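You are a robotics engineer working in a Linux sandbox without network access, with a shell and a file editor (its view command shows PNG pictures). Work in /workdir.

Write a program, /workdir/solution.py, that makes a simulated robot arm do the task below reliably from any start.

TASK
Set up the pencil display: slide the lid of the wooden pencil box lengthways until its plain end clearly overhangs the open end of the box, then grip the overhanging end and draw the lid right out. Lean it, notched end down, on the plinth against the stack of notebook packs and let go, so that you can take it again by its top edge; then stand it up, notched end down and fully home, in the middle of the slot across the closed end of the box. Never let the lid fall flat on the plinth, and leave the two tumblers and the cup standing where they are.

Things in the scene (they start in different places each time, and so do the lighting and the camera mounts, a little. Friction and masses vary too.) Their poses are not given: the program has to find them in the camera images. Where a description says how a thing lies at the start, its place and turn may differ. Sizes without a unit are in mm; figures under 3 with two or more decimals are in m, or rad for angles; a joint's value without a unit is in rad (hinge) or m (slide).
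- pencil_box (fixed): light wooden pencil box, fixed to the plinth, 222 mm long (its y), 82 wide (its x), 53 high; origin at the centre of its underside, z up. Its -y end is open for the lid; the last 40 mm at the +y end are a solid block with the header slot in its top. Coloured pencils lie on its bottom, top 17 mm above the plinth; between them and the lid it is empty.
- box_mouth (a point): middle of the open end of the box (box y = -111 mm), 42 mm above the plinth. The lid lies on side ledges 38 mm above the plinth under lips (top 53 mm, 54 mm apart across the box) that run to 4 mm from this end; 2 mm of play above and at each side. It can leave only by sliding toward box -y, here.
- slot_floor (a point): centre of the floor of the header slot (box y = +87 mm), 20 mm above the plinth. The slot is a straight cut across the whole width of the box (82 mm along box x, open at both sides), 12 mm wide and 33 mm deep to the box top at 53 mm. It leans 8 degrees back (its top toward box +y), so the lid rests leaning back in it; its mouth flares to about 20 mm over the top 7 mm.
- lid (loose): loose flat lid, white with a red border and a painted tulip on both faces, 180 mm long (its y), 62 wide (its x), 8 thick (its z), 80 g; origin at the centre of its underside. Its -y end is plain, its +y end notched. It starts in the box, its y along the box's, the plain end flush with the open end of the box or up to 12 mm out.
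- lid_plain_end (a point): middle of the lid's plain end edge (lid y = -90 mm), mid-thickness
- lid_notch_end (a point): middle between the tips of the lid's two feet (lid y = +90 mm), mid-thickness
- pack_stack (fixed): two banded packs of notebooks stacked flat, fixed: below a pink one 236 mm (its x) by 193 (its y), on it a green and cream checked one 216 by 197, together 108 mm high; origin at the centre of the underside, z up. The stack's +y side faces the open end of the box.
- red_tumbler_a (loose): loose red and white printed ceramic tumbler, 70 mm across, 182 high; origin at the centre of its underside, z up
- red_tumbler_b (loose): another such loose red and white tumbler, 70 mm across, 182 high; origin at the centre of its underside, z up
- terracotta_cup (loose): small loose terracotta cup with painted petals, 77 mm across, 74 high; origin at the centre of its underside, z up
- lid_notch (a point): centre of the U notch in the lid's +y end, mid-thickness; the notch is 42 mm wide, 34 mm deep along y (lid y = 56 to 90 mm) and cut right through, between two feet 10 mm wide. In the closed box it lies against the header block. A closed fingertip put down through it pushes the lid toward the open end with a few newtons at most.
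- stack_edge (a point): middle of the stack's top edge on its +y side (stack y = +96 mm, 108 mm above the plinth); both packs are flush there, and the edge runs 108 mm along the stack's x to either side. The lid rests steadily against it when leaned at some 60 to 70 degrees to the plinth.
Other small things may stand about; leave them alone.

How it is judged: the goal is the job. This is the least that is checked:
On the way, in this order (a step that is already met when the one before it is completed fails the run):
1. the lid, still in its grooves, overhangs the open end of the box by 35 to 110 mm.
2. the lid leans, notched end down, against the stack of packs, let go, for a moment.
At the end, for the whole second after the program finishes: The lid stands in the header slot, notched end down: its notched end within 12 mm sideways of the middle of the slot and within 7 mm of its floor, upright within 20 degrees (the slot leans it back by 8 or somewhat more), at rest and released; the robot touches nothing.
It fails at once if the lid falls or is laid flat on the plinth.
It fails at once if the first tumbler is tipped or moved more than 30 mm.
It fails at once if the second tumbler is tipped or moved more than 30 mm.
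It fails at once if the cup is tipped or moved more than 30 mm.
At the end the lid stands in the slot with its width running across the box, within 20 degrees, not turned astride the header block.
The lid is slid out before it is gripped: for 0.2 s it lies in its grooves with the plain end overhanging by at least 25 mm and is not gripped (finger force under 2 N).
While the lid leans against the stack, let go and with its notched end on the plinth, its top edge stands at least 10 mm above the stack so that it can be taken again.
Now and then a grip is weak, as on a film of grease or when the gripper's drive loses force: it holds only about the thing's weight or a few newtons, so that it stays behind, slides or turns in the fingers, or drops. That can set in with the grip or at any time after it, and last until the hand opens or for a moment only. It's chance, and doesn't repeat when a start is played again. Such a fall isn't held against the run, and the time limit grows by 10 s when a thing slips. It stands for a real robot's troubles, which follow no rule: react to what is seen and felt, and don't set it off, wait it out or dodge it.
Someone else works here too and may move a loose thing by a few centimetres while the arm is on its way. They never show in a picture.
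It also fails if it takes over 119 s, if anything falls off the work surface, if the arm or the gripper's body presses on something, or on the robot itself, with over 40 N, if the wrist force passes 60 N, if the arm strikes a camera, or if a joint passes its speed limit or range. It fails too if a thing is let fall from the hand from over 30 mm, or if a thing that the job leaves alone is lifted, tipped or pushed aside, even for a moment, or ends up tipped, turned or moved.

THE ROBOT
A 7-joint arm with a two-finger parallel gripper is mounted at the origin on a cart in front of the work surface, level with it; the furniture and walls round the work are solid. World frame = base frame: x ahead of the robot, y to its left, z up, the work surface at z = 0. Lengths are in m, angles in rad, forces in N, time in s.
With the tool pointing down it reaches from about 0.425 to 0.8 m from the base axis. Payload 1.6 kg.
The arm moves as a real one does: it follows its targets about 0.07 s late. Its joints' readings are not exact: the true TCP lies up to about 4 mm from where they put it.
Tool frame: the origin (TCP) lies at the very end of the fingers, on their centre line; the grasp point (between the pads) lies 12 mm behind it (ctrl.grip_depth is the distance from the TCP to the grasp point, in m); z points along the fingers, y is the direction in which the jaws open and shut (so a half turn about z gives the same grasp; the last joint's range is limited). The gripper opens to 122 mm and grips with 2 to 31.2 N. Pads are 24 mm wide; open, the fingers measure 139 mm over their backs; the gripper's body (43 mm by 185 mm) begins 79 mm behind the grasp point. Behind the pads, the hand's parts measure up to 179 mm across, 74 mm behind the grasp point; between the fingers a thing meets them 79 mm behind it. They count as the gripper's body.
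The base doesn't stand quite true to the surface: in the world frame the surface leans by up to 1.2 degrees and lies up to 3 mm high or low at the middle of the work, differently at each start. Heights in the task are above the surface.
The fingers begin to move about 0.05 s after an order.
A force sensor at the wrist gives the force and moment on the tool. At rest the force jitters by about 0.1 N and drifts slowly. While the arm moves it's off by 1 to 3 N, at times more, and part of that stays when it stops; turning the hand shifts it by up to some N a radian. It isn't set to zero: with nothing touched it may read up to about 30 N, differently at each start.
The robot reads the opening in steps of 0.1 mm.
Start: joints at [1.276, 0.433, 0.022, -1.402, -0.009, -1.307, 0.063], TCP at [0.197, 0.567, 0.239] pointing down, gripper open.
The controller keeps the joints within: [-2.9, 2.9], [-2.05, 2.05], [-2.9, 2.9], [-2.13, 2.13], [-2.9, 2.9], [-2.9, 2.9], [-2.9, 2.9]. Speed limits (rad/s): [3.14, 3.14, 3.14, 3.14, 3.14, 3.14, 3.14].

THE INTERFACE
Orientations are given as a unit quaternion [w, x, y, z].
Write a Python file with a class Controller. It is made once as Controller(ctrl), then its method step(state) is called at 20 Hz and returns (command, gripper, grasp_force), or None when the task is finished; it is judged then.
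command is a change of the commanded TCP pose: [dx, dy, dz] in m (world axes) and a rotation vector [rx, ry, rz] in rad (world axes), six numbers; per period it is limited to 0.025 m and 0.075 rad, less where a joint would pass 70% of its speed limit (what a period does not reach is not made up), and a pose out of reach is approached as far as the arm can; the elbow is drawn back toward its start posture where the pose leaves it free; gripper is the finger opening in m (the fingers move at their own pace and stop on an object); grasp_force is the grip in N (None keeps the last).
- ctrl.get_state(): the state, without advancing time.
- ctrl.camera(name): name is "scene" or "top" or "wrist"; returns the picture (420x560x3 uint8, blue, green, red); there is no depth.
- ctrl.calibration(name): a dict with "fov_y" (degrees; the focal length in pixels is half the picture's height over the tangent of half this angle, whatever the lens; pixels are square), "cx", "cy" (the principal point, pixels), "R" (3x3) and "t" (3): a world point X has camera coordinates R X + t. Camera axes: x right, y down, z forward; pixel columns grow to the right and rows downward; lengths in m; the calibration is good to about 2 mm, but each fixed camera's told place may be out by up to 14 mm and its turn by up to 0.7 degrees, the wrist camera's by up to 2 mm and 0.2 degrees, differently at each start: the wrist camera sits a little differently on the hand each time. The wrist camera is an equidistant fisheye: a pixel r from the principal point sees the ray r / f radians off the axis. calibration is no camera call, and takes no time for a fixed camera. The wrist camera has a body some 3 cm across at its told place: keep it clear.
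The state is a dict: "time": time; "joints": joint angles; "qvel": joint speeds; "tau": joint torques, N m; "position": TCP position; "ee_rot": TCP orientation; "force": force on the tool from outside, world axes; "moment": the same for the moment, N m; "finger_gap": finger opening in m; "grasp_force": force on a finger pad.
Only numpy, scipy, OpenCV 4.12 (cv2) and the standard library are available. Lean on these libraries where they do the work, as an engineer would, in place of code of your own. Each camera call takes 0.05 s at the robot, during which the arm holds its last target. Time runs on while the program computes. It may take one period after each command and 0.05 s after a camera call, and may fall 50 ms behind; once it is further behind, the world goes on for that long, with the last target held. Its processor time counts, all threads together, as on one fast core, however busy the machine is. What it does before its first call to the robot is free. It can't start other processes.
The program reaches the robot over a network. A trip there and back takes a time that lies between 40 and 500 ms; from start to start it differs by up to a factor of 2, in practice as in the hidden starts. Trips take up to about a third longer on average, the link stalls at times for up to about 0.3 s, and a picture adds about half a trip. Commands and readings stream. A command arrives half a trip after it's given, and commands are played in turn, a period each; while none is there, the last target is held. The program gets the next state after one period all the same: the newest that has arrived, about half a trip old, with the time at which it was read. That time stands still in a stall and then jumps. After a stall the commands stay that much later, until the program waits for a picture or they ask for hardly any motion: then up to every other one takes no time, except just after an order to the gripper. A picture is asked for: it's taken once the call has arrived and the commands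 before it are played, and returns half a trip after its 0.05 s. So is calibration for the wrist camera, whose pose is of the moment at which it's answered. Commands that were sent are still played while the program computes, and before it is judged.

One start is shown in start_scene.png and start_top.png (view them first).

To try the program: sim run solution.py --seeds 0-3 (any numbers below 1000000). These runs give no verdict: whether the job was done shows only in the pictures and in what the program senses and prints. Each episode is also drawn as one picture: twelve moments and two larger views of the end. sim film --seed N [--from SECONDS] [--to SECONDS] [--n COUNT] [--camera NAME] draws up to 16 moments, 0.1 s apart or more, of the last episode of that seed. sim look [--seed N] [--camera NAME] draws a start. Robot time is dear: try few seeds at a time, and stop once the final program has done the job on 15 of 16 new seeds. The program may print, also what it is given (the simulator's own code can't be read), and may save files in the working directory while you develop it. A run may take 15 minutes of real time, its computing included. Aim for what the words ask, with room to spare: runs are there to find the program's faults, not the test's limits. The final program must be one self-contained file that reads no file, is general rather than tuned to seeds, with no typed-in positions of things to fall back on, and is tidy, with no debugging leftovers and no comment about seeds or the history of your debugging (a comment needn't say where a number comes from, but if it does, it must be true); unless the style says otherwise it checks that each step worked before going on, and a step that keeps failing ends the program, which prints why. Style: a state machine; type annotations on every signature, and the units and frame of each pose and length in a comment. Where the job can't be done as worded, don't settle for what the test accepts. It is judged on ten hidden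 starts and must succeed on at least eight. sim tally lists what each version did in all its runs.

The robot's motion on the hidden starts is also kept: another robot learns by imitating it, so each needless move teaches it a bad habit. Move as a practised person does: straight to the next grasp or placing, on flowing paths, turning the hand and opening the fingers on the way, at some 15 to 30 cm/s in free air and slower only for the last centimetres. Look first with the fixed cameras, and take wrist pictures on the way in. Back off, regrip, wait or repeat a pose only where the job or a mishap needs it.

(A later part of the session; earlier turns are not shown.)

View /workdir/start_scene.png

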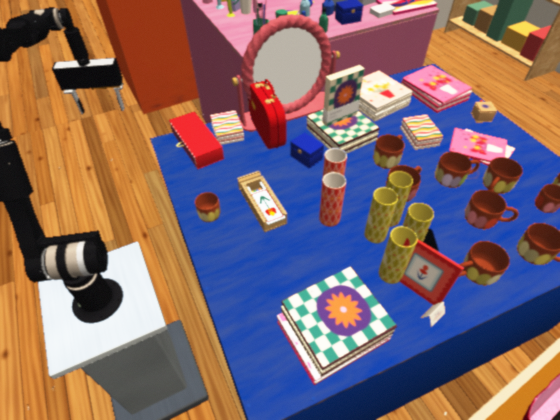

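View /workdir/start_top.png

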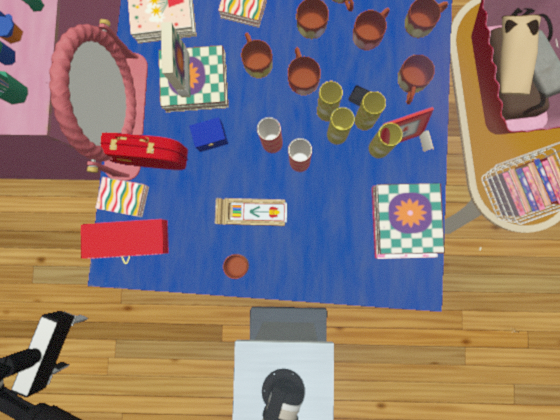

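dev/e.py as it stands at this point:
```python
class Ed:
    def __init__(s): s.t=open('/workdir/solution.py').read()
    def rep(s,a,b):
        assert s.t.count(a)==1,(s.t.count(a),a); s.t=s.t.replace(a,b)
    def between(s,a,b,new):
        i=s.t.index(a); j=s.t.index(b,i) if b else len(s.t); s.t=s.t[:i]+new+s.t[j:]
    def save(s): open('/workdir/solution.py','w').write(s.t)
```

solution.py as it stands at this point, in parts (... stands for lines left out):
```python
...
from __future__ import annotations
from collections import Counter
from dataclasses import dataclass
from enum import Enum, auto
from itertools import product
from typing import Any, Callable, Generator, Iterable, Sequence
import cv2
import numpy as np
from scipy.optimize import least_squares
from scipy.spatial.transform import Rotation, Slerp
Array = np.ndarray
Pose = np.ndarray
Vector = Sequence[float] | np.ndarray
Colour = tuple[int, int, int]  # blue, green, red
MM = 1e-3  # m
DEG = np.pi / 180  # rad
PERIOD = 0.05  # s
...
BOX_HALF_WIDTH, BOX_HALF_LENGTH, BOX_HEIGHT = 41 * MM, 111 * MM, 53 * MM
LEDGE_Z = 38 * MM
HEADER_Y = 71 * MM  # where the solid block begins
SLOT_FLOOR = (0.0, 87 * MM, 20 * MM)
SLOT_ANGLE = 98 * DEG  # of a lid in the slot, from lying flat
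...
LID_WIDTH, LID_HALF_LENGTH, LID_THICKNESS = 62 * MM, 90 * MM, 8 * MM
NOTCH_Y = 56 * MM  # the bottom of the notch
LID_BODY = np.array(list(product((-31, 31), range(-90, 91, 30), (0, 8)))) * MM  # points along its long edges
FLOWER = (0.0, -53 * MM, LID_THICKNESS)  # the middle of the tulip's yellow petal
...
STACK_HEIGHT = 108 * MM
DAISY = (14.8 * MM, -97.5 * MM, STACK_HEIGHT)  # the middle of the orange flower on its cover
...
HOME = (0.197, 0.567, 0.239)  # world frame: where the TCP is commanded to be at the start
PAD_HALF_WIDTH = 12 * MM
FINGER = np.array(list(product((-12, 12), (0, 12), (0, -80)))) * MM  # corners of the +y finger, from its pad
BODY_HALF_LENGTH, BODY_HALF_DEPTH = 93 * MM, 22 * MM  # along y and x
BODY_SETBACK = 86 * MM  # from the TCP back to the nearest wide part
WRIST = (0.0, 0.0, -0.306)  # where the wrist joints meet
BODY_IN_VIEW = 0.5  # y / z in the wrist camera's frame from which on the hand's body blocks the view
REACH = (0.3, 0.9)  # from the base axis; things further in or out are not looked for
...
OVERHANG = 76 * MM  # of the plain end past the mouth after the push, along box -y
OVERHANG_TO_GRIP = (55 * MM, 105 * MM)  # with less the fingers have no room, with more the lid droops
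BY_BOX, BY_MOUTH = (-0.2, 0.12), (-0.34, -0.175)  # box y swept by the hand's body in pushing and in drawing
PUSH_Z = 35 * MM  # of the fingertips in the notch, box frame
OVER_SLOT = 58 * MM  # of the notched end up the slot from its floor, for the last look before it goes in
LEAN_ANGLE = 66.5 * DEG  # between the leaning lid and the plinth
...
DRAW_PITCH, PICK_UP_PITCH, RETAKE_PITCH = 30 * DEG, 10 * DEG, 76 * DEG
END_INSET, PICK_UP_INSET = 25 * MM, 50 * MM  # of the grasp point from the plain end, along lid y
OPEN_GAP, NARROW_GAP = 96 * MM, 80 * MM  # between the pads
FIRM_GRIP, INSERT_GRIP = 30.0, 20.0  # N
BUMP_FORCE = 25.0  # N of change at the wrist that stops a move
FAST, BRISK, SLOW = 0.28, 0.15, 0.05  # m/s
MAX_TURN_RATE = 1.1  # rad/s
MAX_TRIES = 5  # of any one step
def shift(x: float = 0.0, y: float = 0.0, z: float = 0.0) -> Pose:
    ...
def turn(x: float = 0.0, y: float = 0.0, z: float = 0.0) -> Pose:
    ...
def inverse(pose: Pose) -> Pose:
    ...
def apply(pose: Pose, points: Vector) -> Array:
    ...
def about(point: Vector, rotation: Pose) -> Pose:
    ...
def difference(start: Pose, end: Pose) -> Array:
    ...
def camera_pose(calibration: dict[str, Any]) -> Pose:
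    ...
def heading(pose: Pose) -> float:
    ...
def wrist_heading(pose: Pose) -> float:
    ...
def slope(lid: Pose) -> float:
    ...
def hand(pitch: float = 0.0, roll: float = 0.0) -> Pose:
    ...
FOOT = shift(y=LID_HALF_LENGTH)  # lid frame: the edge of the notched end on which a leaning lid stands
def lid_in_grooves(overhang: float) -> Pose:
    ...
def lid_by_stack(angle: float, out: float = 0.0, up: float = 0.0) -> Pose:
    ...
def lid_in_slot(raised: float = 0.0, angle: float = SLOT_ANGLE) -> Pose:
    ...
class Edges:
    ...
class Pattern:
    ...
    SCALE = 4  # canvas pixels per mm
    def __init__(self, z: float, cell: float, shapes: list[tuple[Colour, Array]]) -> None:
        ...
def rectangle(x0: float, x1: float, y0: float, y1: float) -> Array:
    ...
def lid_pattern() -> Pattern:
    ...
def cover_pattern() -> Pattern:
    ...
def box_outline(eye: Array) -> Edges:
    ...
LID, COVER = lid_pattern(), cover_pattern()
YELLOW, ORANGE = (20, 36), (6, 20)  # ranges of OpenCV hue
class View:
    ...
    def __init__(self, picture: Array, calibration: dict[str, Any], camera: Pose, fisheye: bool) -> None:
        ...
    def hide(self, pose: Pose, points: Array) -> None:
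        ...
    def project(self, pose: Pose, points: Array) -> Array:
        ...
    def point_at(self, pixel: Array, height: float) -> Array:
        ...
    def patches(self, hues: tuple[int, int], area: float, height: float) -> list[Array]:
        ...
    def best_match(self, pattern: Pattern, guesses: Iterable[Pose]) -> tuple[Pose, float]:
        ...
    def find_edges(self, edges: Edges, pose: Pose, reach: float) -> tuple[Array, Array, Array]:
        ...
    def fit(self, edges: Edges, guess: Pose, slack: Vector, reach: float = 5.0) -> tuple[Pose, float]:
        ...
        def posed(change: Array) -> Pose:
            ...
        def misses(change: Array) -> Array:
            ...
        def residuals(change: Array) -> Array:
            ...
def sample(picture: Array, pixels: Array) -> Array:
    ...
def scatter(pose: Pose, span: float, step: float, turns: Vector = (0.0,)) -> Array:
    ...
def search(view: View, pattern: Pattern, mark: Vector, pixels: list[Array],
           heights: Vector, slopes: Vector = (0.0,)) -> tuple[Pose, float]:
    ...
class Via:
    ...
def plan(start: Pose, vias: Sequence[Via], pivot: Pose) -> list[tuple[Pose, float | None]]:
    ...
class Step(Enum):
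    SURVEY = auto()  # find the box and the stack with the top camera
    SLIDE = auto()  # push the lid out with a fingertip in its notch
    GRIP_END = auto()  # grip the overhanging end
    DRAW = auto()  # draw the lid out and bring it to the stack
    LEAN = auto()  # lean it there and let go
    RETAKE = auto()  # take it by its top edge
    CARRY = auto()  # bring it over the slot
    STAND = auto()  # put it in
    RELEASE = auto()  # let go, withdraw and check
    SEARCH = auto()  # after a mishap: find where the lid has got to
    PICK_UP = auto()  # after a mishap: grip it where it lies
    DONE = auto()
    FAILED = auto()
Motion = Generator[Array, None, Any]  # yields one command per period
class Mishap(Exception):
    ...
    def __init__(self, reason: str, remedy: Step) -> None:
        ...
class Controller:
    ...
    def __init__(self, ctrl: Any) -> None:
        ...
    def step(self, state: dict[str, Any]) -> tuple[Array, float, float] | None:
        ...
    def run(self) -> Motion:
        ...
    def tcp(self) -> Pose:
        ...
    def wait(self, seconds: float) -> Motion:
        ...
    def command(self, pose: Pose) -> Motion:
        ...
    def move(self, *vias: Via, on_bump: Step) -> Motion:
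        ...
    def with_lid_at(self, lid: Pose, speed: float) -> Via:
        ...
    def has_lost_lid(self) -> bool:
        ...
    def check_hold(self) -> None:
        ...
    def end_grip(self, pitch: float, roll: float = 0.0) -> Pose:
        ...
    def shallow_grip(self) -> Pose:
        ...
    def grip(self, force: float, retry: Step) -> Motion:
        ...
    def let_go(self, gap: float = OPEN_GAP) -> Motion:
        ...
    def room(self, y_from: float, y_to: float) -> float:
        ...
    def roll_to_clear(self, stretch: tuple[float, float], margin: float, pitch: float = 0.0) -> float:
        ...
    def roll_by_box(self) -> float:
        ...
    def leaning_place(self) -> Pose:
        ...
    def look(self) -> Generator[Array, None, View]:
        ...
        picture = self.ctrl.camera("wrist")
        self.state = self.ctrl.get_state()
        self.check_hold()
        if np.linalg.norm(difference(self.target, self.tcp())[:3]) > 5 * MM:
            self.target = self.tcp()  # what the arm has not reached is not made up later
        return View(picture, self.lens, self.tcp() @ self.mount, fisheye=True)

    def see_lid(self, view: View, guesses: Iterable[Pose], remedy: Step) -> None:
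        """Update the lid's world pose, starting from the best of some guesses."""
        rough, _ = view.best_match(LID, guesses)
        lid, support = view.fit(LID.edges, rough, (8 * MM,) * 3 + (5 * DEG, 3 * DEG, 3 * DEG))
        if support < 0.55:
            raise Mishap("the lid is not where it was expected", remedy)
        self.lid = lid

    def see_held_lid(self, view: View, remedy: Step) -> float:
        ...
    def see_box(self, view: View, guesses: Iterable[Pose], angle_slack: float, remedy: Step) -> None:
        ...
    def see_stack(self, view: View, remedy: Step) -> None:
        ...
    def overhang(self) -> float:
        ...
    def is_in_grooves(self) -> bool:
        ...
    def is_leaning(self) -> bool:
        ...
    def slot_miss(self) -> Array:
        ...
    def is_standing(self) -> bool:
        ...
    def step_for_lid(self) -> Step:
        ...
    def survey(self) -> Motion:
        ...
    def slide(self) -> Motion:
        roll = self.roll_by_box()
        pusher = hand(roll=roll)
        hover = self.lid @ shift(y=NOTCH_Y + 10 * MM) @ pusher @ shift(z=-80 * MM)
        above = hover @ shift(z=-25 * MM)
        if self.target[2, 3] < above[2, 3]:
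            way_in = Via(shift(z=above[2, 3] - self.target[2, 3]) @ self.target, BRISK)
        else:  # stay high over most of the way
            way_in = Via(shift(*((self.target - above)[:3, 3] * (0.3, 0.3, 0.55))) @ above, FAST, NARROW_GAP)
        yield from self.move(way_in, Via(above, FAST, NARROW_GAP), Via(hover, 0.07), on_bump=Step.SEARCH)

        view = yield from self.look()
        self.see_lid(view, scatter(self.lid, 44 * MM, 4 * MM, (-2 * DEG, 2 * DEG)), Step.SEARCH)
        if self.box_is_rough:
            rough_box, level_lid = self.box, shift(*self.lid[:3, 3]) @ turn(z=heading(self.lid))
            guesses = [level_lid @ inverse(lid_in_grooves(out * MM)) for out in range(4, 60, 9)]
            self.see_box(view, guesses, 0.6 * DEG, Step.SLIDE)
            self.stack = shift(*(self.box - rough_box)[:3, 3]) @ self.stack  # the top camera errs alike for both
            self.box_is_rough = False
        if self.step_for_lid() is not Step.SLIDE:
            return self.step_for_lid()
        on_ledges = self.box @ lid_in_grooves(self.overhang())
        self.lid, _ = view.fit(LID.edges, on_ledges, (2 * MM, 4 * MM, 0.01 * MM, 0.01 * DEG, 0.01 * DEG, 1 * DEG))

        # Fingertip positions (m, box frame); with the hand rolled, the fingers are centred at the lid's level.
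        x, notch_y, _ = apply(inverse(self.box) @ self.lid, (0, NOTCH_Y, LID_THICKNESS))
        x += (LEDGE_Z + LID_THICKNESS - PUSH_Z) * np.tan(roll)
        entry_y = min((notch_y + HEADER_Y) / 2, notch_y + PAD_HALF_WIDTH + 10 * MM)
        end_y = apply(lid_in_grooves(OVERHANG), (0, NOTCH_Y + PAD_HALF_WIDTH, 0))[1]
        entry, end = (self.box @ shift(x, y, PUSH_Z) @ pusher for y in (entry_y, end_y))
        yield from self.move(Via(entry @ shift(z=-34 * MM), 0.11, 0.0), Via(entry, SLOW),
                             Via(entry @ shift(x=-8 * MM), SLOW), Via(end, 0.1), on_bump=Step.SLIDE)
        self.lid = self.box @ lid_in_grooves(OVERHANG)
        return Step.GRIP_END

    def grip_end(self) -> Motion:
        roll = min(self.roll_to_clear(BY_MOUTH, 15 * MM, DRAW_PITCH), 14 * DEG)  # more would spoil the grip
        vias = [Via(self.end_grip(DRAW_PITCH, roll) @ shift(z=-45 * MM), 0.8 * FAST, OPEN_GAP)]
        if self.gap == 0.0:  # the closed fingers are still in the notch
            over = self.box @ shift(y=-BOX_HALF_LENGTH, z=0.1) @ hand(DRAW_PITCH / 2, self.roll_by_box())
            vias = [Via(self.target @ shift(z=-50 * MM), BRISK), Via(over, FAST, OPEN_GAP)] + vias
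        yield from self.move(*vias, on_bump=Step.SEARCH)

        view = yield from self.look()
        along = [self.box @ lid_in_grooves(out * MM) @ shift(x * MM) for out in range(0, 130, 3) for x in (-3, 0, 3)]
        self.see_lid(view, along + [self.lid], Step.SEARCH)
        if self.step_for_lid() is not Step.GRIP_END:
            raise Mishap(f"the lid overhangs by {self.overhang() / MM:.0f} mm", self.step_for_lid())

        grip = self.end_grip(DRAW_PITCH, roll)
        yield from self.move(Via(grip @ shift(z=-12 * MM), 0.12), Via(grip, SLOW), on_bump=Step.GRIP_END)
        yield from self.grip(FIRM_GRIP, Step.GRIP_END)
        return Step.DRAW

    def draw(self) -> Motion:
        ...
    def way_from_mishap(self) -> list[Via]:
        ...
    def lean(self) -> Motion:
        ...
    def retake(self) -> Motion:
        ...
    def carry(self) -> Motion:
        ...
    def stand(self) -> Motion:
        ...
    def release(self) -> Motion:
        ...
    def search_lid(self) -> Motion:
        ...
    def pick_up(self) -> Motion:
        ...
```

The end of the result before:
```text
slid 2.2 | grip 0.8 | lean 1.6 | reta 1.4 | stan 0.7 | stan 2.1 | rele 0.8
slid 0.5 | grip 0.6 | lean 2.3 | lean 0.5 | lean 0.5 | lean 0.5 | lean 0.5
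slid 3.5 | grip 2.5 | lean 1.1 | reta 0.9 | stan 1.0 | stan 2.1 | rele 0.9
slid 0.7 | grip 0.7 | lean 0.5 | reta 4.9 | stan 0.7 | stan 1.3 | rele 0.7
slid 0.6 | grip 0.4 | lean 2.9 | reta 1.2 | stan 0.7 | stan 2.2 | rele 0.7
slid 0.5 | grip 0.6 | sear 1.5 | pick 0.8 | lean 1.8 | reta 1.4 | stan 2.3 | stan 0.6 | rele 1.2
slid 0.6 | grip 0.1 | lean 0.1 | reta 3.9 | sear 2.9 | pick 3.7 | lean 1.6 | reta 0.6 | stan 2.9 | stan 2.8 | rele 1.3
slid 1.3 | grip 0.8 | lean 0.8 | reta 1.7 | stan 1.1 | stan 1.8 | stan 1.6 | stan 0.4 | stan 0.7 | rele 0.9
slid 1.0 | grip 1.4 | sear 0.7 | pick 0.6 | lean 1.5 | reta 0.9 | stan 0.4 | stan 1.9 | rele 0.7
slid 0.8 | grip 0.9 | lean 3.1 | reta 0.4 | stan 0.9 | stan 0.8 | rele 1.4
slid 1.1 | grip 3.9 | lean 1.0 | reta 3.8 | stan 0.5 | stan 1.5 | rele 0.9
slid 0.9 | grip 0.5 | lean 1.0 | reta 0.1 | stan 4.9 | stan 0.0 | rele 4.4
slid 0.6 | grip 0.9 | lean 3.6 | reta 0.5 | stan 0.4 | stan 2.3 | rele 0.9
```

```bash
cd /workdir; cat > dev/ed8.py <<'EOF'
from e import Ed
e=Ed();rep=e.rep
e.between("    def look(","    def see_lid(",'''    def look(self, tolerance: float = 7 * MM) -> Generator[Array, None, View]:
        """Take a wrist picture, and a second one if the arm had not yet settled to within `tolerance` (m)."""
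        for pause in (0.2, 0.5):  # s
            yield from self.wait(pause)
            picture = self.ctrl.camera("wrist")
            self.state = self.ctrl.get_state()
            self.check_hold()
            lag = np.linalg.norm(difference(self.target, self.tcp())[:3])
            if lag < tolerance:
                break
        if lag > 7 * MM:
            self.target = self.tcp()  # what the arm has not reached is not made up later
        return View(picture, self.lens, self.tcp() @ self.mount, fisheye=True)

''')
rep('''        view = yield from self.look()
        self.see_lid(view, scatter(self.lid, 44''','''        view = yield from self.look(tolerance=3.5 * MM)
        self.see_lid(view, scatter(self.lid, 44''')
rep('''        view = yield from self.look()
        strayed''','''        view = yield from self.look(tolerance=3.5 * MM)
        strayed''')
rep("BY_MOUTH, 15 * MM, DRAW_PITCH","BY_MOUTH, 20 * MM, DRAW_PITCH")
e.save()
EOF
python3 dev/ed8.py; awk 'length>120{print FILENAME": "FNR": "length}' solution.py; cat -n solution.py
```

```text
solution.py: 194: 122
solution.py: 345: 126
solution.py: 921: 121
     1	"""Pencil display: slide the lid out of its box, lean it on the stack, take it again, stand it in the slot.
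     2	
     3	Units are m, rad, s and N unless a comment says otherwise. A pose is a 4x4 matrix that maps a thing's
     4	own frame into its parent frame; the parent is the world (robot base) frame unless a comment names another.
     5	
     6	Frames
     7	  box    origin under its middle, -y toward the open end, z up
     8	  lid    origin in the middle of its underside, +y toward the notch, z out of the face that the camera sees
     9	  stack  origin on the plinth under the middle of the edge that faces the box, +y toward the box, z up
    10	  tool   origin at the TCP, z along the fingers, y along the jaws, the wrist camera on the +x side
    11	"""
    12	from __future__ import annotations
    13	
    14	from collections import Counter
    15	from dataclasses import dataclass
    16	from enum import Enum, auto
    17	from itertools import product
    18	from typing import Any, Callable, Generator, Iterable, Sequence
    19	
    20	import cv2
    21	import numpy as np
    22	from scipy.optimize import least_squares
    23	from scipy.spatial.transform import Rotation, Slerp
    24	
    25	Array = np.ndarray
    26	Pose = np.ndarray
    27	Vector = Sequence[float] | np.ndarray
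    28	Colour = tuple[int, int, int]  # blue, green, red
    29	
    30	MM = 1e-3  # m
    31	DEG = np.pi / 180  # rad
    32	PERIOD = 0.05  # s
    33	
    34	# The box (m and rad, box frame).
    35	BOX_HALF_WIDTH, BOX_HALF_LENGTH, BOX_HEIGHT = 41 * MM, 111 * MM, 53 * MM
    36	LEDGE_Z = 38 * MM
    37	HEADER_Y = 71 * MM  # where the solid block begins
    38	SLOT_FLOOR = (0.0, 87 * MM, 20 * MM)
    39	SLOT_ANGLE = 98 * DEG  # of a lid in the slot, from lying flat
    40	
    41	# The lid (m, lid frame).
    42	LID_WIDTH, LID_HALF_LENGTH, LID_THICKNESS = 62 * MM, 90 * MM, 8 * MM
    43	NOTCH_Y = 56 * MM  # the bottom of the notch
    44	LID_BODY = np.array(list(product((-31, 31), range(-90, 91, 30), (0, 8)))) * MM  # points along its long edges
    45	FLOWER = (0.0, -53 * MM, LID_THICKNESS)  # the middle of the tulip's yellow petal
    46	
    47	# The stack (m, stack frame).
    48	STACK_HEIGHT = 108 * MM
    49	DAISY = (14.8 * MM, -97.5 * MM, STACK_HEIGHT)  # the middle of the orange flower on its cover
    50	
    51	# The robot (m; tool frame unless said otherwise).
    52	HOME = (0.197, 0.567, 0.239)  # world frame: where the TCP is commanded to be at the start
    53	PAD_HALF_WIDTH = 12 * MM
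    54	FINGER = np.array(list(product((-12, 12), (0, 12), (0, -80)))) * MM  # corners of the +y finger, from its pad
    55	BODY_HALF_LENGTH, BODY_HALF_DEPTH = 93 * MM, 22 * MM  # along y and x
    56	BODY_SETBACK = 86 * MM  # from the TCP back to the nearest wide part
    57	WRIST = (0.0, 0.0, -0.306)  # where the wrist joints meet
    58	BODY_IN_VIEW = 0.5  # y / z in the wrist camera's frame from which on the hand's body blocks the view
    59	REACH = (0.3, 0.9)  # from the base axis; things further in or out are not looked for
    60	
    61	# How the job is done.
    62	OVERHANG = 76 * MM  # of the plain end past the mouth after the push, along box -y
    63	OVERHANG_TO_GRIP = (55 * MM, 105 * MM)  # with less the fingers have no room, with more the lid droops
    64	BY_BOX, BY_MOUTH = (-0.2, 0.12), (-0.34, -0.175)  # box y swept by the hand's body in pushing and in drawing
    65	PUSH_Z = 35 * MM  # of the fingertips in the notch, box frame
    66	OVER_SLOT = 58 * MM  # of the notched end up the slot from its floor, for the last look before it goes in
    67	LEAN_ANGLE = 66.5 * DEG  # between the leaning lid and the plinth
    68	# Pitch of the hand in the lid frame: 0 is square to the face, 90 degrees is along the lid toward the notch.
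    69	DRAW_PITCH, PICK_UP_PITCH, RETAKE_PITCH = 30 * DEG, 10 * DEG, 76 * DEG
    70	END_INSET, PICK_UP_INSET = 25 * MM, 50 * MM  # of the grasp point from the plain end, along lid y
    71	OPEN_GAP, NARROW_GAP = 96 * MM, 80 * MM  # between the pads
    72	FIRM_GRIP, INSERT_GRIP = 30.0, 20.0  # N
    73	BUMP_FORCE = 25.0  # N of change at the wrist that stops a move
    74	FAST, BRISK, SLOW = 0.28, 0.15, 0.05  # m/s
    75	MAX_TURN_RATE = 1.1  # rad/s
    76	MAX_TRIES = 5  # of any one step
    77	
    78	
    79	# ---------------------------------------------------------------- poses
    80	
    81	def shift(x: float = 0.0, y: float = 0.0, z: float = 0.0) -> Pose:
    82	    """A translation (m)."""
    83	    pose = np.eye(4)
    84	    pose[:3, 3] = x, y, z
    85	    return pose
    86	
    87	
    88	def turn(x: float = 0.0, y: float = 0.0, z: float = 0.0) -> Pose:
    89	    """A rotation, given as a rotation vector (rad)."""
    90	    pose = np.eye(4)
    91	    pose[:3, :3] = cv2.Rodrigues(np.array([x, y, z], float))[0]
    92	    return pose
    93	
    94	
    95	def inverse(pose: Pose) -> Pose:
    96	    return np.linalg.inv(pose)
    97	
    98	
    99	def apply(pose: Pose, points: Vector) -> Array:
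   100	    """Points (m) of a pose's own frame in its parent frame; a stack of poses gives a stack of results."""
   101	    rotated = np.asarray(points, float) @ np.swapaxes(pose[..., :3, :3], -1, -2)
   102	    return rotated + (pose[:3, 3] if pose.ndim == 2 else pose[:, None, :3, 3])
   103	
   104	
   105	def about(point: Vector, rotation: Pose) -> Pose:
   106	    """A rotation about a point (m, same frame) instead of about the origin."""
   107	    return shift(*point) @ rotation @ inverse(shift(*point))
   108	
   109	
   110	def difference(start: Pose, end: Pose) -> Array:
   111	    """Translation (m) and rotation vector (rad) from one pose to another, in the parent's axes."""
   112	    rotation = Rotation.from_matrix(end[:3, :3] @ start[:3, :3].T)
   113	    return np.r_[end[:3, 3] - start[:3, 3], rotation.as_rotvec()]
   114	
   115	
   116	def camera_pose(calibration: dict[str, Any]) -> Pose:
   117	    """World pose of a camera."""
   118	    world_in_camera = shift(*calibration["t"])
   119	    world_in_camera[:3, :3] = calibration["R"]
   120	    return inverse(world_in_camera)
   121	
   122	
   123	def heading(pose: Pose) -> float:
   124	    """Turn (rad) of a pose's x axis about the parent's z axis."""
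   125	    return float(np.arctan2(pose[1, 0], pose[0, 0]))
   126	
   127	
   128	def wrist_heading(pose: Pose) -> float:
   129	    """A lid's world heading (rad), wrapped to the side from which the last joint can turn the hand to it."""
   130	    limit = np.arctan2(pose[1, 3], pose[0, 3]) + 90 * DEG
   131	    return float(limit - (limit - heading(pose)) % (360 * DEG))
   132	
   133	
   134	def slope(lid: Pose) -> float:
   135	    """Angle (rad) by which a lid is raised from flat, plain end up, in the parent frame."""
   136	    return float(np.arctan2(-lid[2, 1], lid[2, 2]))
   137	
   138	
   139	def hand(pitch: float = 0.0, roll: float = 0.0) -> Pose:
   140	    """Tool orientation with the jaws along the parent's x and the camera on its +y side.
   141	
   142	    It points down, but for pitch (rad) toward +y and roll (rad) toward +x.
   143	    """
   144	    down = np.array([[0, 1, 0, 0], [1, 0, 0, 0], [0, 0, -1, 0], [0, 0, 0, 1.0]])
   145	    return turn(y=-roll) @ turn(x=pitch) @ down
   146	
   147	
   148	FOOT = shift(y=LID_HALF_LENGTH)  # lid frame: the edge of the notched end on which a leaning lid stands
   149	
   150	
   151	def lid_in_grooves(overhang: float) -> Pose:
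   152	    """Lid pose in the box frame, its plain end `overhang` (m) past the mouth."""
   153	    return shift(y=LID_HALF_LENGTH - BOX_HALF_LENGTH - overhang, z=LEDGE_Z)
   154	
   155	
   156	def lid_by_stack(angle: float, out: float = 0.0, up: float = 0.0) -> Pose:
   157	    """Lid pose in the stack frame at `angle` (rad), its foot `out` and `up` (m) from its place when leaning."""
   158	    return shift(y=STACK_HEIGHT / np.tan(LEAN_ANGLE) + out, z=up) @ turn(x=-angle) @ inverse(FOOT)
   159	
   160	
   161	def lid_in_slot(raised: float = 0.0, angle: float = SLOT_ANGLE) -> Pose:
   162	    """Lid pose in the box frame at `angle` (rad), its notched end `raised` (m) along the slot from fully home."""
   163	    notched_end = shift(*SLOT_FLOOR) @ turn(x=-SLOT_ANGLE) @ shift(y=-raised) @ turn(x=SLOT_ANGLE - angle)
   164	    return notched_end @ shift(y=-LID_HALF_LENGTH, z=-LID_THICKNESS / 2)
   165	
   166	
   167	# ---------------------------------------------------------------- what the things look like
   168	
   169	@dataclass(frozen=True)
   170	class Edges:
   171	    """Points on the colour edges of a thing, in its own frame."""
   172	    points: Array  # m
   173	    along: Array  # unit vectors along the edge
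   174	    across: Array  # unit vectors across it
   175	    contrast: Array  # change of colour when it is crossed that way
   176	
   177	
   178	class Pattern:
   179	    """A flat picture on a thing, painted from polygons (mm, x and y of the thing's frame) at height z (m)."""
   180	
   181	    SCALE = 4  # canvas pixels per mm
   182	
   183	    def __init__(self, z: float, cell: float, shapes: list[tuple[Colour, Array]]) -> None:
   184	        """The first shape is the rectangular ground; `cell` (mm) spaces the colour samples."""
   185	        low, high = shapes[0][1].min(axis=0), shapes[0][1].max(axis=0)
   186	        width, height = ((high - low) * self.SCALE).astype(int)
   187	        canvas = np.zeros((height, width, 3), np.uint8)
   188	        for colour, polygon in shapes:
   189	            cv2.fillPoly(canvas, [np.round((polygon - low) * self.SCALE).astype(np.int32)], colour)
   190	
   191	        columns, rows = ((high - low) / cell).astype(int)
   192	        grid = (np.mgrid[:rows, :columns].reshape(2, -1).T[:, ::-1] + 0.5) / (columns, rows)
   193	        self.points = np.c_[(low + grid * (high - low)) * MM, np.full(len(grid), z)]
   194	        self.colours = cv2.resize(canvas, (columns, rows), interpolation=cv2.INTER_AREA).reshape(-1, 3).astype(np.float32)
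   195	
   196	        spots, tangents = [], []
   197	        for _, polygon in shapes[1:]:
   198	            for a, b in zip(polygon, np.roll(polygon, -1, axis=0)):
   199	                length = np.linalg.norm(b - a)
   200	                count = max(1, round(length / cell))
   201	                spots.append(a + np.outer((np.arange(count) + 0.5) / count, b - a))
   202	                tangents.append(np.tile((b - a) / length, (count, 1)))
   203	        spot, along = np.vstack(spots), np.vstack(tangents)
   204	        across = along[:, ::-1] * (1, -1)
   205	        sides = [np.clip((spot + side * across - low) * self.SCALE, 0, (width - 1, height - 1)).astype(int)
   206	                 for side in (-1, 1)]
   207	        before, after = (canvas[side[:, 1], side[:, 0]].astype(float) for side in sides)
   208	        shown = np.linalg.norm(after - before, axis=1) > 100
   209	        flat = np.zeros(shown.sum())
   210	        self.edges = Edges(np.c_[spot[shown] * MM, flat + z], np.c_[along[shown], flat],
   211	                           np.c_[across[shown], flat], (after - before)[shown])
   212	
   213	
   214	def rectangle(x0: float, x1: float, y0: float, y1: float) -> Array:
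   215	    return np.array([(x0, y0), (x1, y0), (x1, y1), (x0, y1)], float)
   216	
   217	
   218	def lid_pattern() -> Pattern:
   219	    """The red border and the tulip (mm, lid frame)."""
   220	    white, red, green, yellow = (235, 235, 235), (40, 40, 195), (100, 135, 70), (15, 225, 245)
   221	    leaf = np.array([(4.9, 29.0), (19.9, -0.9), (13.0, -4.2), (-2.0, 25.7)])
   222	    petal = np.array([(0, -33), (11.5, -33), (16.9, -36.2), (19.2, -43.5), (14.5, -62.5), (0, -59.2)])
   223	    heart = np.array([(7.1, -33), (7.1, -62), (5, -66.8), (0, -68.8), (-5, -66.8), (-7.1, -62), (-7.1, -33)])
   224	    mirror = (-1, 1)
   225	    return Pattern(LID_THICKNESS, 4.0, [
   226	        (white, rectangle(-31, 31, -90, 56)),
   227	        (red, rectangle(-28.2, 28.2, -83.9, 50.5)), (white, rectangle(-25.7, 25.7, -81.3, 48)),
   228	        (green, rectangle(-1.9, 1.9, -33, 31.4)), (green, leaf), (green, leaf * mirror),
   229	        (red, petal), (red, petal * mirror), (yellow, heart)])
   230	
   231	
   232	def cover_pattern() -> Pattern:
   233	    """The checked cover with its purple disc and orange flower (mm, stack frame)."""
   234	    cream, green, purple, orange = (220, 235, 240), (135, 160, 75), (135, 80, 115), (70, 140, 240)
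   235	    xs = np.r_[-106.5, 103.0 - 27.6 * np.arange(7, -1, -1)]
   236	    ys = -3.0 - 31.5 * np.arange(7)
   237	    shapes = [(cream, rectangle(xs[0], xs[-1], ys[-1], ys[0]))]
   238	    shapes += [(green, rectangle(xs[i], xs[i + 1], ys[j + 1], ys[j]))
   239	               for i, j in product(range(8), range(6)) if (i + j) % 2 == 0]
   240	    angles = np.arange(24) * 15 * DEG
   241	    ring = np.c_[np.cos(angles), np.sin(angles)]
   242	    centre = np.array(DAISY[:2]) / MM
   243	    disc = centre + np.sign(ring) * np.abs(ring) ** 0.86 * (62.8, 66.4)
   244	    daisy = centre + ring * np.tile([52.5, 33.0], 12)[:, None] * (0.876, 1.0)
   245	    return Pattern(STACK_HEIGHT, 8.0, shapes + [(purple, disc), (orange, daisy)])
   246	
   247	
   248	def box_outline(eye: Array) -> Edges:
   249	    """Where the box stands out against the blue plinth, seen from `eye` (m, box frame)."""
   250	    x, y, z = np.eye(3)
   251	    w, h, l = np.array([BOX_HALF_WIDTH, BOX_HEIGHT, BOX_HALF_LENGTH]) + 0.25 * MM  # it looks a shade larger than it is
   252	    # Each edge: its two ends and the normals of the faces that meet in it. The mouth and the slot are left out.
   253	    lines = [((-w, l, h), (w, l, h), y, z), ((-w, l, 0), (w, l, 0), y, -z), ((-w, -l, 0), (w, -l, 0), -y, -z)]
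   254	    for s in (-1, 1):
   255	        lines += [((s * w, -l, h), (s * w, HEADER_Y, h), s * x, z), ((s * w, -l, 0), (s * w, l, 0), s * x, -z),
   256	                  ((s * w, -l, 0), (s * w, -l, h), s * x, -y), ((s * w, l, 0), (s * w, l, h), s * x, y)]
   257	    rows = []
   258	    for a, b, normal_1, normal_2 in lines:
   259	        a, b = np.array(a), np.array(b)
   260	        if ((eye - a) @ normal_1) * ((eye - a) @ normal_2) < 0:
   261	            length = np.linalg.norm(b - a)
   262	            rows += [(a + (b - a) * d / length, (b - a) / length, (normal_1 + normal_2) / np.sqrt(2))
   263	                     for d in np.arange(4 * MM, length - 2 * MM, 3 * MM)]
   264	    points, along, across = (np.array(column) for column in zip(*rows))
   265	    blueness = (90.0, 0.0, -52.0)  # blind to light and shade on the wood
   266	    return Edges(points, along, across, np.tile(blueness, (len(points), 1)))
   267	
   268	
   269	LID, COVER = lid_pattern(), cover_pattern()
   270	YELLOW, ORANGE = (20, 36), (6, 20)  # ranges of OpenCV hue
   271	
   272	
   273	# ---------------------------------------------------------------- seeing
< truncated lines 277-744 >
... inverse(lid_in_grooves(6 * MM))
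   742	
   743	        daisies = [pixel for pixel in top.patches(ORANGE, 5000 * MM ** 2, STACK_HEIGHT)
   744	                   if apply(inverse(self.box), top.point_at(pixel, STACK_HEIGHT))[1] < -BOX_HALF_LENGTH]
   745	        stack, score = search(top, COVER, DAISY, daisies, [STACK_HEIGHT])
   746	        if score < 0.5:
   747	            raise Mishap("the top camera does not show the stack", Step.SURVEY)
   748	        self.stack, _ = top.fit(COVER.edges, stack, (5 * MM, 5 * MM, 1e-4, 1e-3, 1e-3, 2 * DEG), reach=2.0)
   749	
   750	        ground = np.dstack(np.meshgrid(np.arange(62, 260, 2), np.arange(-340, 340, 4), 0)) * MM  # box frame
   751	        blue, _, red = cv2.split(sample(top.soft, top.project(self.box, ground)))
   752	        self.clutter = ground[blue - red < 15][:, :2]
   753	        return Step.SLIDE
   754	
   755	    def slide(self) -> Motion:
   756	        roll = self.roll_by_box()
   757	        pusher = hand(roll=roll)
   758	        hover = self.lid @ shift(y=NOTCH_Y + 10 * MM) @ pusher @ shift(z=-80 * MM)
   759	        above = hover @ shift(z=-25 * MM)
   760	        if self.target[2, 3] < above[2, 3]:
   761	            way_in = Via(shift(z=above[2, 3] - self.target[2, 3]) @ self.target, BRISK)
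   762	        else:  # stay high over most of the way
   763	            way_in = Via(shift(*((self.target - above)[:3, 3] * (0.3, 0.3, 0.55))) @ above, FAST, NARROW_GAP)
   764	        yield from self.move(way_in, Via(above, FAST, NARROW_GAP), Via(hover, 0.07), on_bump=Step.SEARCH)
   765	
   766	        view = yield from self.look(tolerance=3.5 * MM)
   767	        self.see_lid(view, scatter(self.lid, 44 * MM, 4 * MM, (-2 * DEG, 2 * DEG)), Step.SEARCH)
   768	        if self.box_is_rough:
   769	            rough_box, level_lid = self.box, shift(*self.lid[:3, 3]) @ turn(z=heading(self.lid))
   770	            guesses = [level_lid @ inverse(lid_in_grooves(out * MM)) for out in range(4, 60, 9)]
   771	            self.see_box(view, guesses, 0.6 * DEG, Step.SLIDE)
   772	            self.stack = shift(*(self.box - rough_box)[:3, 3]) @ self.stack  # the top camera errs alike for both
   773	            self.box_is_rough = False
   774	        if self.step_for_lid() is not Step.SLIDE:
   775	            return self.step_for_lid()
   776	        on_ledges = self.box @ lid_in_grooves(self.overhang())
   777	        self.lid, _ = view.fit(LID.edges, on_ledges, (2 * MM, 4 * MM, 0.01 * MM, 0.01 * DEG, 0.01 * DEG, 1 * DEG))
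   778	
   779	        # Fingertip positions (m, box frame); with the hand rolled, the fingers are centred at the lid's level.
   780	        x, notch_y, _ = apply(inverse(self.box) @ self.lid, (0, NOTCH_Y, LID_THICKNESS))
   781	        x += (LEDGE_Z + LID_THICKNESS - PUSH_Z) * np.tan(roll)
   782	        entry_y = min((notch_y + HEADER_Y) / 2, notch_y + PAD_HALF_WIDTH + 10 * MM)
   783	        end_y = apply(lid_in_grooves(OVERHANG), (0, NOTCH_Y + PAD_HALF_WIDTH, 0))[1]
   784	        entry, end = (self.box @ shift(x, y, PUSH_Z) @ pusher for y in (entry_y, end_y))
   785	        yield from self.move(Via(entry @ shift(z=-34 * MM), 0.11, 0.0), Via(entry, SLOW),
   786	                             Via(entry @ shift(x=-8 * MM), SLOW), Via(end, 0.1), on_bump=Step.SLIDE)
   787	        self.lid = self.box @ lid_in_grooves(OVERHANG)
   788	        return Step.GRIP_END
   789	
   790	    def grip_end(self) -> Motion:
   791	        roll = min(self.roll_to_clear(BY_MOUTH, 20 * MM, DRAW_PITCH), 14 * DEG)  # more would spoil the grip
   792	        vias = [Via(self.end_grip(DRAW_PITCH, roll) @ shift(z=-45 * MM), 0.8 * FAST, OPEN_GAP)]
   793	        if self.gap == 0.0:  # the closed fingers are still in the notch
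   794	            over = self.box @ shift(y=-BOX_HALF_LENGTH, z=0.1) @ hand(DRAW_PITCH / 2, self.roll_by_box())
   795	            vias = [Via(self.target @ shift(z=-50 * MM), BRISK), Via(over, FAST, OPEN_GAP)] + vias
   796	        yield from self.move(*vias, on_bump=Step.SEARCH)
   797	
   798	        view = yield from self.look()
   799	        along = [self.box @ lid_in_grooves(out * MM) @ shift(x * MM) for out in range(0, 130, 3) for x in (-3, 0, 3)]
   800	        self.see_lid(view, along + [self.lid], Step.SEARCH)
   801	        if self.step_for_lid() is not Step.GRIP_END:
   802	            raise Mishap(f"the lid overhangs by {self.overhang() / MM:.0f} mm", self.step_for_lid())
   803	
   804	        grip = self.end_grip(DRAW_PITCH, roll)
   805	        yield from self.move(Via(grip @ shift(z=-12 * MM), 0.12), Via(grip, SLOW), on_bump=Step.GRIP_END)
   806	        yield from self.grip(FIRM_GRIP, Step.GRIP_END)
   807	        return Step.DRAW
   808	
   809	    def draw(self) -> Motion:
   810	        self.lid = self.target @ self.held
   811	        if self.is_in_grooves():
   812	            to_go = 2 * LID_HALF_LENGTH - self.overhang() + 20 * MM
   813	            droop = min(slope(inverse(self.box) @ self.lid), 0.0)
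   814	            drawn = shift(*(-to_go * self.box[:3, 1])) @ self.lid @ about(FOOT[:3, 3], turn(x=droop))
   815	            vias = [self.with_lid_at(drawn, 0.12)]
   816	        else:
   817	            vias = self.way_from_mishap()
   818	        short_of_stack = lid_by_stack(LEAN_ANGLE + 4 * DEG, out=20 * MM, up=25 * MM)
   819	        eye_height = (short_of_stack @ inverse(self.held) @ self.mount)[2, 3]  # the camera must look down on the cover
   820	        short_of_stack = self.leaning_place() @ shift(z=max(STACK_HEIGHT + 0.1 - eye_height, 0.0)) @ short_of_stack
   821	        yield from self.move(*vias, self.with_lid_at(short_of_stack, FAST), on_bump=Step.DRAW)
   822	        return Step.LEAN
   823	
   824	    def way_from_mishap(self) -> list[Via]:
   825	        """Legs that lift a picked-up lid and bring it between the box and the stack, its notch toward the box."""
   826	        start, end = wrist_heading(self.lid), wrist_heading(self.stack)
   827	        height = 0.215 if abs(end - start) > 30 * DEG else 0.085  # m, world z; a wide turn is made above the tumblers
   828	        middle = (apply(self.box, (0, -BOX_HALF_LENGTH, 0)) + self.stack[:3, 3]) / 2
   829	        lift = 15 * MM + 30 * MM * abs(self.lid[2, 1])  # an upright lid may have its foot in the slot
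   830	        vias = [self.with_lid_at(shift(z=lift) @ self.lid, 0.08)]
   831	        for share in np.linspace(0, 1, 4):
   832	            x, y, _ = self.lid[:3, 3] + share * (middle - self.lid[:3, 3])
   833	            level = shift(x, y, max(height, self.lid[2, 3] + lift)) @ turn(z=start + share * (end - start))
   834	            vias.append(self.with_lid_at(level, 0.8 * FAST))
   835	        return vias
   836	
   837	    def lean(self) -> Motion:
   838	        view = yield from self.look()
   839	        try:
   840	            self.see_held_lid(view, Step.LEAN)
   841	            self.see_stack(view, Step.LEAN)
   842	        except Mishap:
   843	            yield from self.move(Via(shift(z=15 * MM) @ self.target, 0.1), on_bump=Step.LEAN)  # for a fresh view
   844	            raise
   845	        # The foot is set down first and the lid tipped about it, which also works if it swings in the fingers.
   846	        angle = np.clip(slope(inverse(self.stack) @ self.lid), LEAN_ANGLE + 2 * DEG, 95 * DEG)
   847	        place = self.leaning_place() @ shift(y=1 * MM, z=1 * MM)  # a hair's breadth off, so as not to press
   848	        yield from self.move(self.with_lid_at(place @ lid_by_stack(angle, up=9 * MM), 0.1),
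   849	                             self.with_lid_at(place @ lid_by_stack(angle, up=1 * MM), SLOW),
   850	                             self.with_lid_at(place @ lid_by_stack(LEAN_ANGLE), 0.07), on_bump=Step.LEAN)
   851	        yield from self.wait(0.15)
   852	        yield from self.let_go()
   853	        self.lid = place @ lid_by_stack(LEAN_ANGLE)
   854	        return Step.RETAKE
   855	
   856	    def retake(self) -> Motion:
   857	        yield from self.move(Via(self.end_grip(RETAKE_PITCH) @ shift(z=-50 * MM), FAST, OPEN_GAP), on_bump=Step.SEARCH)
   858	        view = yield from self.look()
   859	        angles = np.arange(50, 84, 2) * DEG
   860	        outs = STACK_HEIGHT * (1 / np.tan(angles) - 1 / np.tan(LEAN_ANGLE))
   861	        leaning = np.array([lid_by_stack(angle, out) for angle, out in zip(angles, outs)])
   862	        x = (inverse(self.stack) @ self.lid)[0, 3]
   863	        guesses = [pose for dx in range(-48, 49, 4) for pose in self.stack @ shift(x + dx * MM) @ leaning]
   864	        self.see_lid(view, guesses + [self.lid], Step.SEARCH)
   865	        if not self.is_leaning():
   866	            raise Mishap("the lid does not lean on the stack", Step.SEARCH)
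   867	
   868	        grip = self.end_grip(RETAKE_PITCH)
   869	        yield from self.move(Via(grip @ shift(z=-44 * MM), 0.08), Via(grip @ shift(z=-10 * MM), 0.12), Via(grip, SLOW),
   870	                             on_bump=Step.RETAKE)
   871	        yield from self.grip(INSERT_GRIP, Step.RETAKE)
   872	        return Step.CARRY
   873	
   874	    def carry(self) -> Motion:
   875	        lifted = shift(*(self.stack[:3, :3] @ (0, 20 * MM, 30 * MM))) @ self.target @ self.held
   876	        by_mouth = shift(y=-BOX_HALF_LENGTH - 50 * MM, z=BOX_HEIGHT + 35 * MM) @ turn(x=-90 * DEG) @ inverse(FOOT)
   877	        yield from self.move(self.with_lid_at(lifted, BRISK), self.with_lid_at(self.box @ by_mouth, FAST),
   878	                             self.with_lid_at(self.box @ lid_in_slot(OVER_SLOT + 15 * MM), FAST),
   879	                             self.with_lid_at(self.box @ lid_in_slot(OVER_SLOT), 0.7 * SLOW), on_bump=Step.CARRY)
   880	        return Step.STAND
   881	
   882	    def stand(self) -> Motion:
   883	        view = yield from self.look(tolerance=3.5 * MM)
   884	        strayed = self.see_held_lid(view, Step.STAND)
   885	        self.see_box(view, [self.box], 0.1 * DEG, Step.STAND)
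   886	        # The lid keeps its slope, as far as the slot allows, until its foot is in: it may hang loosely in the fingers.
   887	        angle = np.clip(slope(inverse(self.box) @ self.lid), SLOT_ANGLE - 9 * DEG, SLOT_ANGLE + 5 * DEG)
   888	        if strayed > 12 * MM:
   889	            yield from self.move(self.with_lid_at(self.box @ lid_in_slot(OVER_SLOT, angle), 0.1), on_bump=Step.STAND)
   890	            raise Mishap(f"the lid has moved by {strayed / MM:.0f} mm in the fingers", Step.STAND)
   891	        yield from self.move(self.with_lid_at(self.box @ lid_in_slot(44 * MM, angle), 0.06),
   892	                             self.with_lid_at(self.box @ lid_in_slot(20 * MM, angle), SLOW),
   893	                             self.with_lid_at(self.box @ lid_in_slot(), SLOW), on_bump=Step.STAND)
   894	
   895	        view = yield from self.look()
   896	        self.see_held_lid(view, Step.STAND)
   897	        sideways, raised, across = self.slot_miss()
   898	        if abs(sideways) > 8 * MM or raised > 20 * MM or abs(across) > 7 * MM:
   899	            yield from self.move(Via(shift(z=OVER_SLOT - raised) @ self.target, 0.1), on_bump=Step.STAND)
   900	            raise Mishap("the lid has missed the slot", Step.STAND)
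   901	        if raised > 3 * MM:
   902	            yield from self.move(Via(shift(*(raised * self.lid[:3, 1])) @ self.target, SLOW), on_bump=Step.STAND)
   903	        return Step.RELEASE
   904	
   905	    def release(self) -> Motion:
   906	        yield from self.let_go()
   907	        self.lid = self.box @ lid_in_slot()
   908	        yield from self.move(Via(self.end_grip(RETAKE_PITCH) @ shift(z=-60 * MM), BRISK), on_bump=Step.SEARCH)
   909	        view = yield from self.look()
   910	        rocked = [self.box @ lid_in_slot(angle=SLOT_ANGLE + a * DEG) for a in range(-8, 13)]
   911	        self.see_lid(view, (pose @ shift(x * MM) for pose in rocked for x in range(-9, 10, 3)), Step.SEARCH)
   912	        if not self.is_standing():
   913	            raise Mishap("the lid does not stand in the slot", Step.SEARCH)
   914	        return Step.DONE
   915	
   916	    def search_lid(self) -> Motion:
   917	        """Look down from high up, at the nearest of a few places along the box's axis first."""
   918	        rise = [Via(shift(z=max(0.2 - self.target[2, 3], 0.02)) @ self.target, FAST)]
   919	        yaw = wrist_heading(self.target @ inverse(hand())) - heading(self.box)
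   920	        here = (inverse(self.box) @ self.target)[1, 3]
   921	        for y in sorted((-0.45, -0.29, -0.05, 0.08), key=lambda y: abs(y - np.clip(here, -0.29, -0.05))):  # m, box frame
   922	            lookout = self.box @ shift(y=y, z=0.3)
   923	            unwind = [Via(lookout @ turn(z=yaw / 2) @ hand(), FAST)] if abs(yaw) > 90 * DEG else []
   924	            yield from self.move(*rise, *unwind, Via(lookout @ hand(12 * DEG), FAST, OPEN_GAP), on_bump=Step.SEARCH)
   925	            rise, yaw = [], 0.0
   926	            view = yield from self.look()
   927	            flowers = view.patches(YELLOW, 450 * MM ** 2, 0.05)
   928	            heights = self.box[2, 3] + np.array([8, 30, 60, 90, 120, 150]) * MM
   929	            lid, score = search(view, LID, FLOWER, flowers, heights, np.arange(-30, 76, 15) * DEG)
   930	            for _ in range(2):
   931	                lid, support = view.fit(LID.edges, lid, (15 * MM,) * 3 + (10 * DEG,) * 3)
   932	            if score > 0.4 and support > 0.6:
   933	                self.lid = lid
   934	                return self.step_for_lid()
   935	        raise Mishap("the lid is nowhere to be seen", Step.FAILED)
   936	
   937	    def pick_up(self) -> Motion:
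   938	        grip = self.shallow_grip()
   939	        body = apply(inverse(self.box) @ grip, [(0, s * BODY_HALF_LENGTH, -BODY_SETBACK) for s in (-1, 0, 1)])
   940	        if any(x + 10 * MM > self.room(y - 30 * MM, y + 30 * MM) for x, y, _ in body) or grip[2, 2] > -np.cos(45 * DEG):
   941	            raise Mishap("the lid lies where the hand cannot take it", Step.FAILED)
   942	        ready = grip @ shift(z=-60 * MM)
   943	        vias = [Via(ready, FAST, NARROW_GAP)]
   944	        if self.target[2, 3] > 0.25:  # coming from the lookout: turn the hand up there
   945	            above = shift(*ready[:2, 3], self.target[2, 3] - 0.05)
   946	            yaws = np.linspace(heading(self.box), wrist_heading(self.lid), 3)[1:]
   947	            vias = [Via(above @ shift(z=dz) @ turn(z=yaw) @ hand(), FAST) for dz, yaw in zip((0.0, -0.05), yaws)] + vias
   948	        yield from self.move(*vias, on_bump=Step.SEARCH)
   949	
   950	        view = yield from self.look()
   951	        self.see_lid(view, scatter(self.lid, 28 * MM, 4 * MM, np.arange(-6, 7, 3) * DEG), Step.SEARCH)
   952	        grip = self.shallow_grip()
   953	        yield from self.move(Via(grip @ shift(z=-20 * MM), 0.1), Via(grip, 0.6 * SLOW), on_bump=Step.PICK_UP)
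   954	        yield from self.grip(FIRM_GRIP, Step.PICK_UP)
   955	        return Step.DRAW
```

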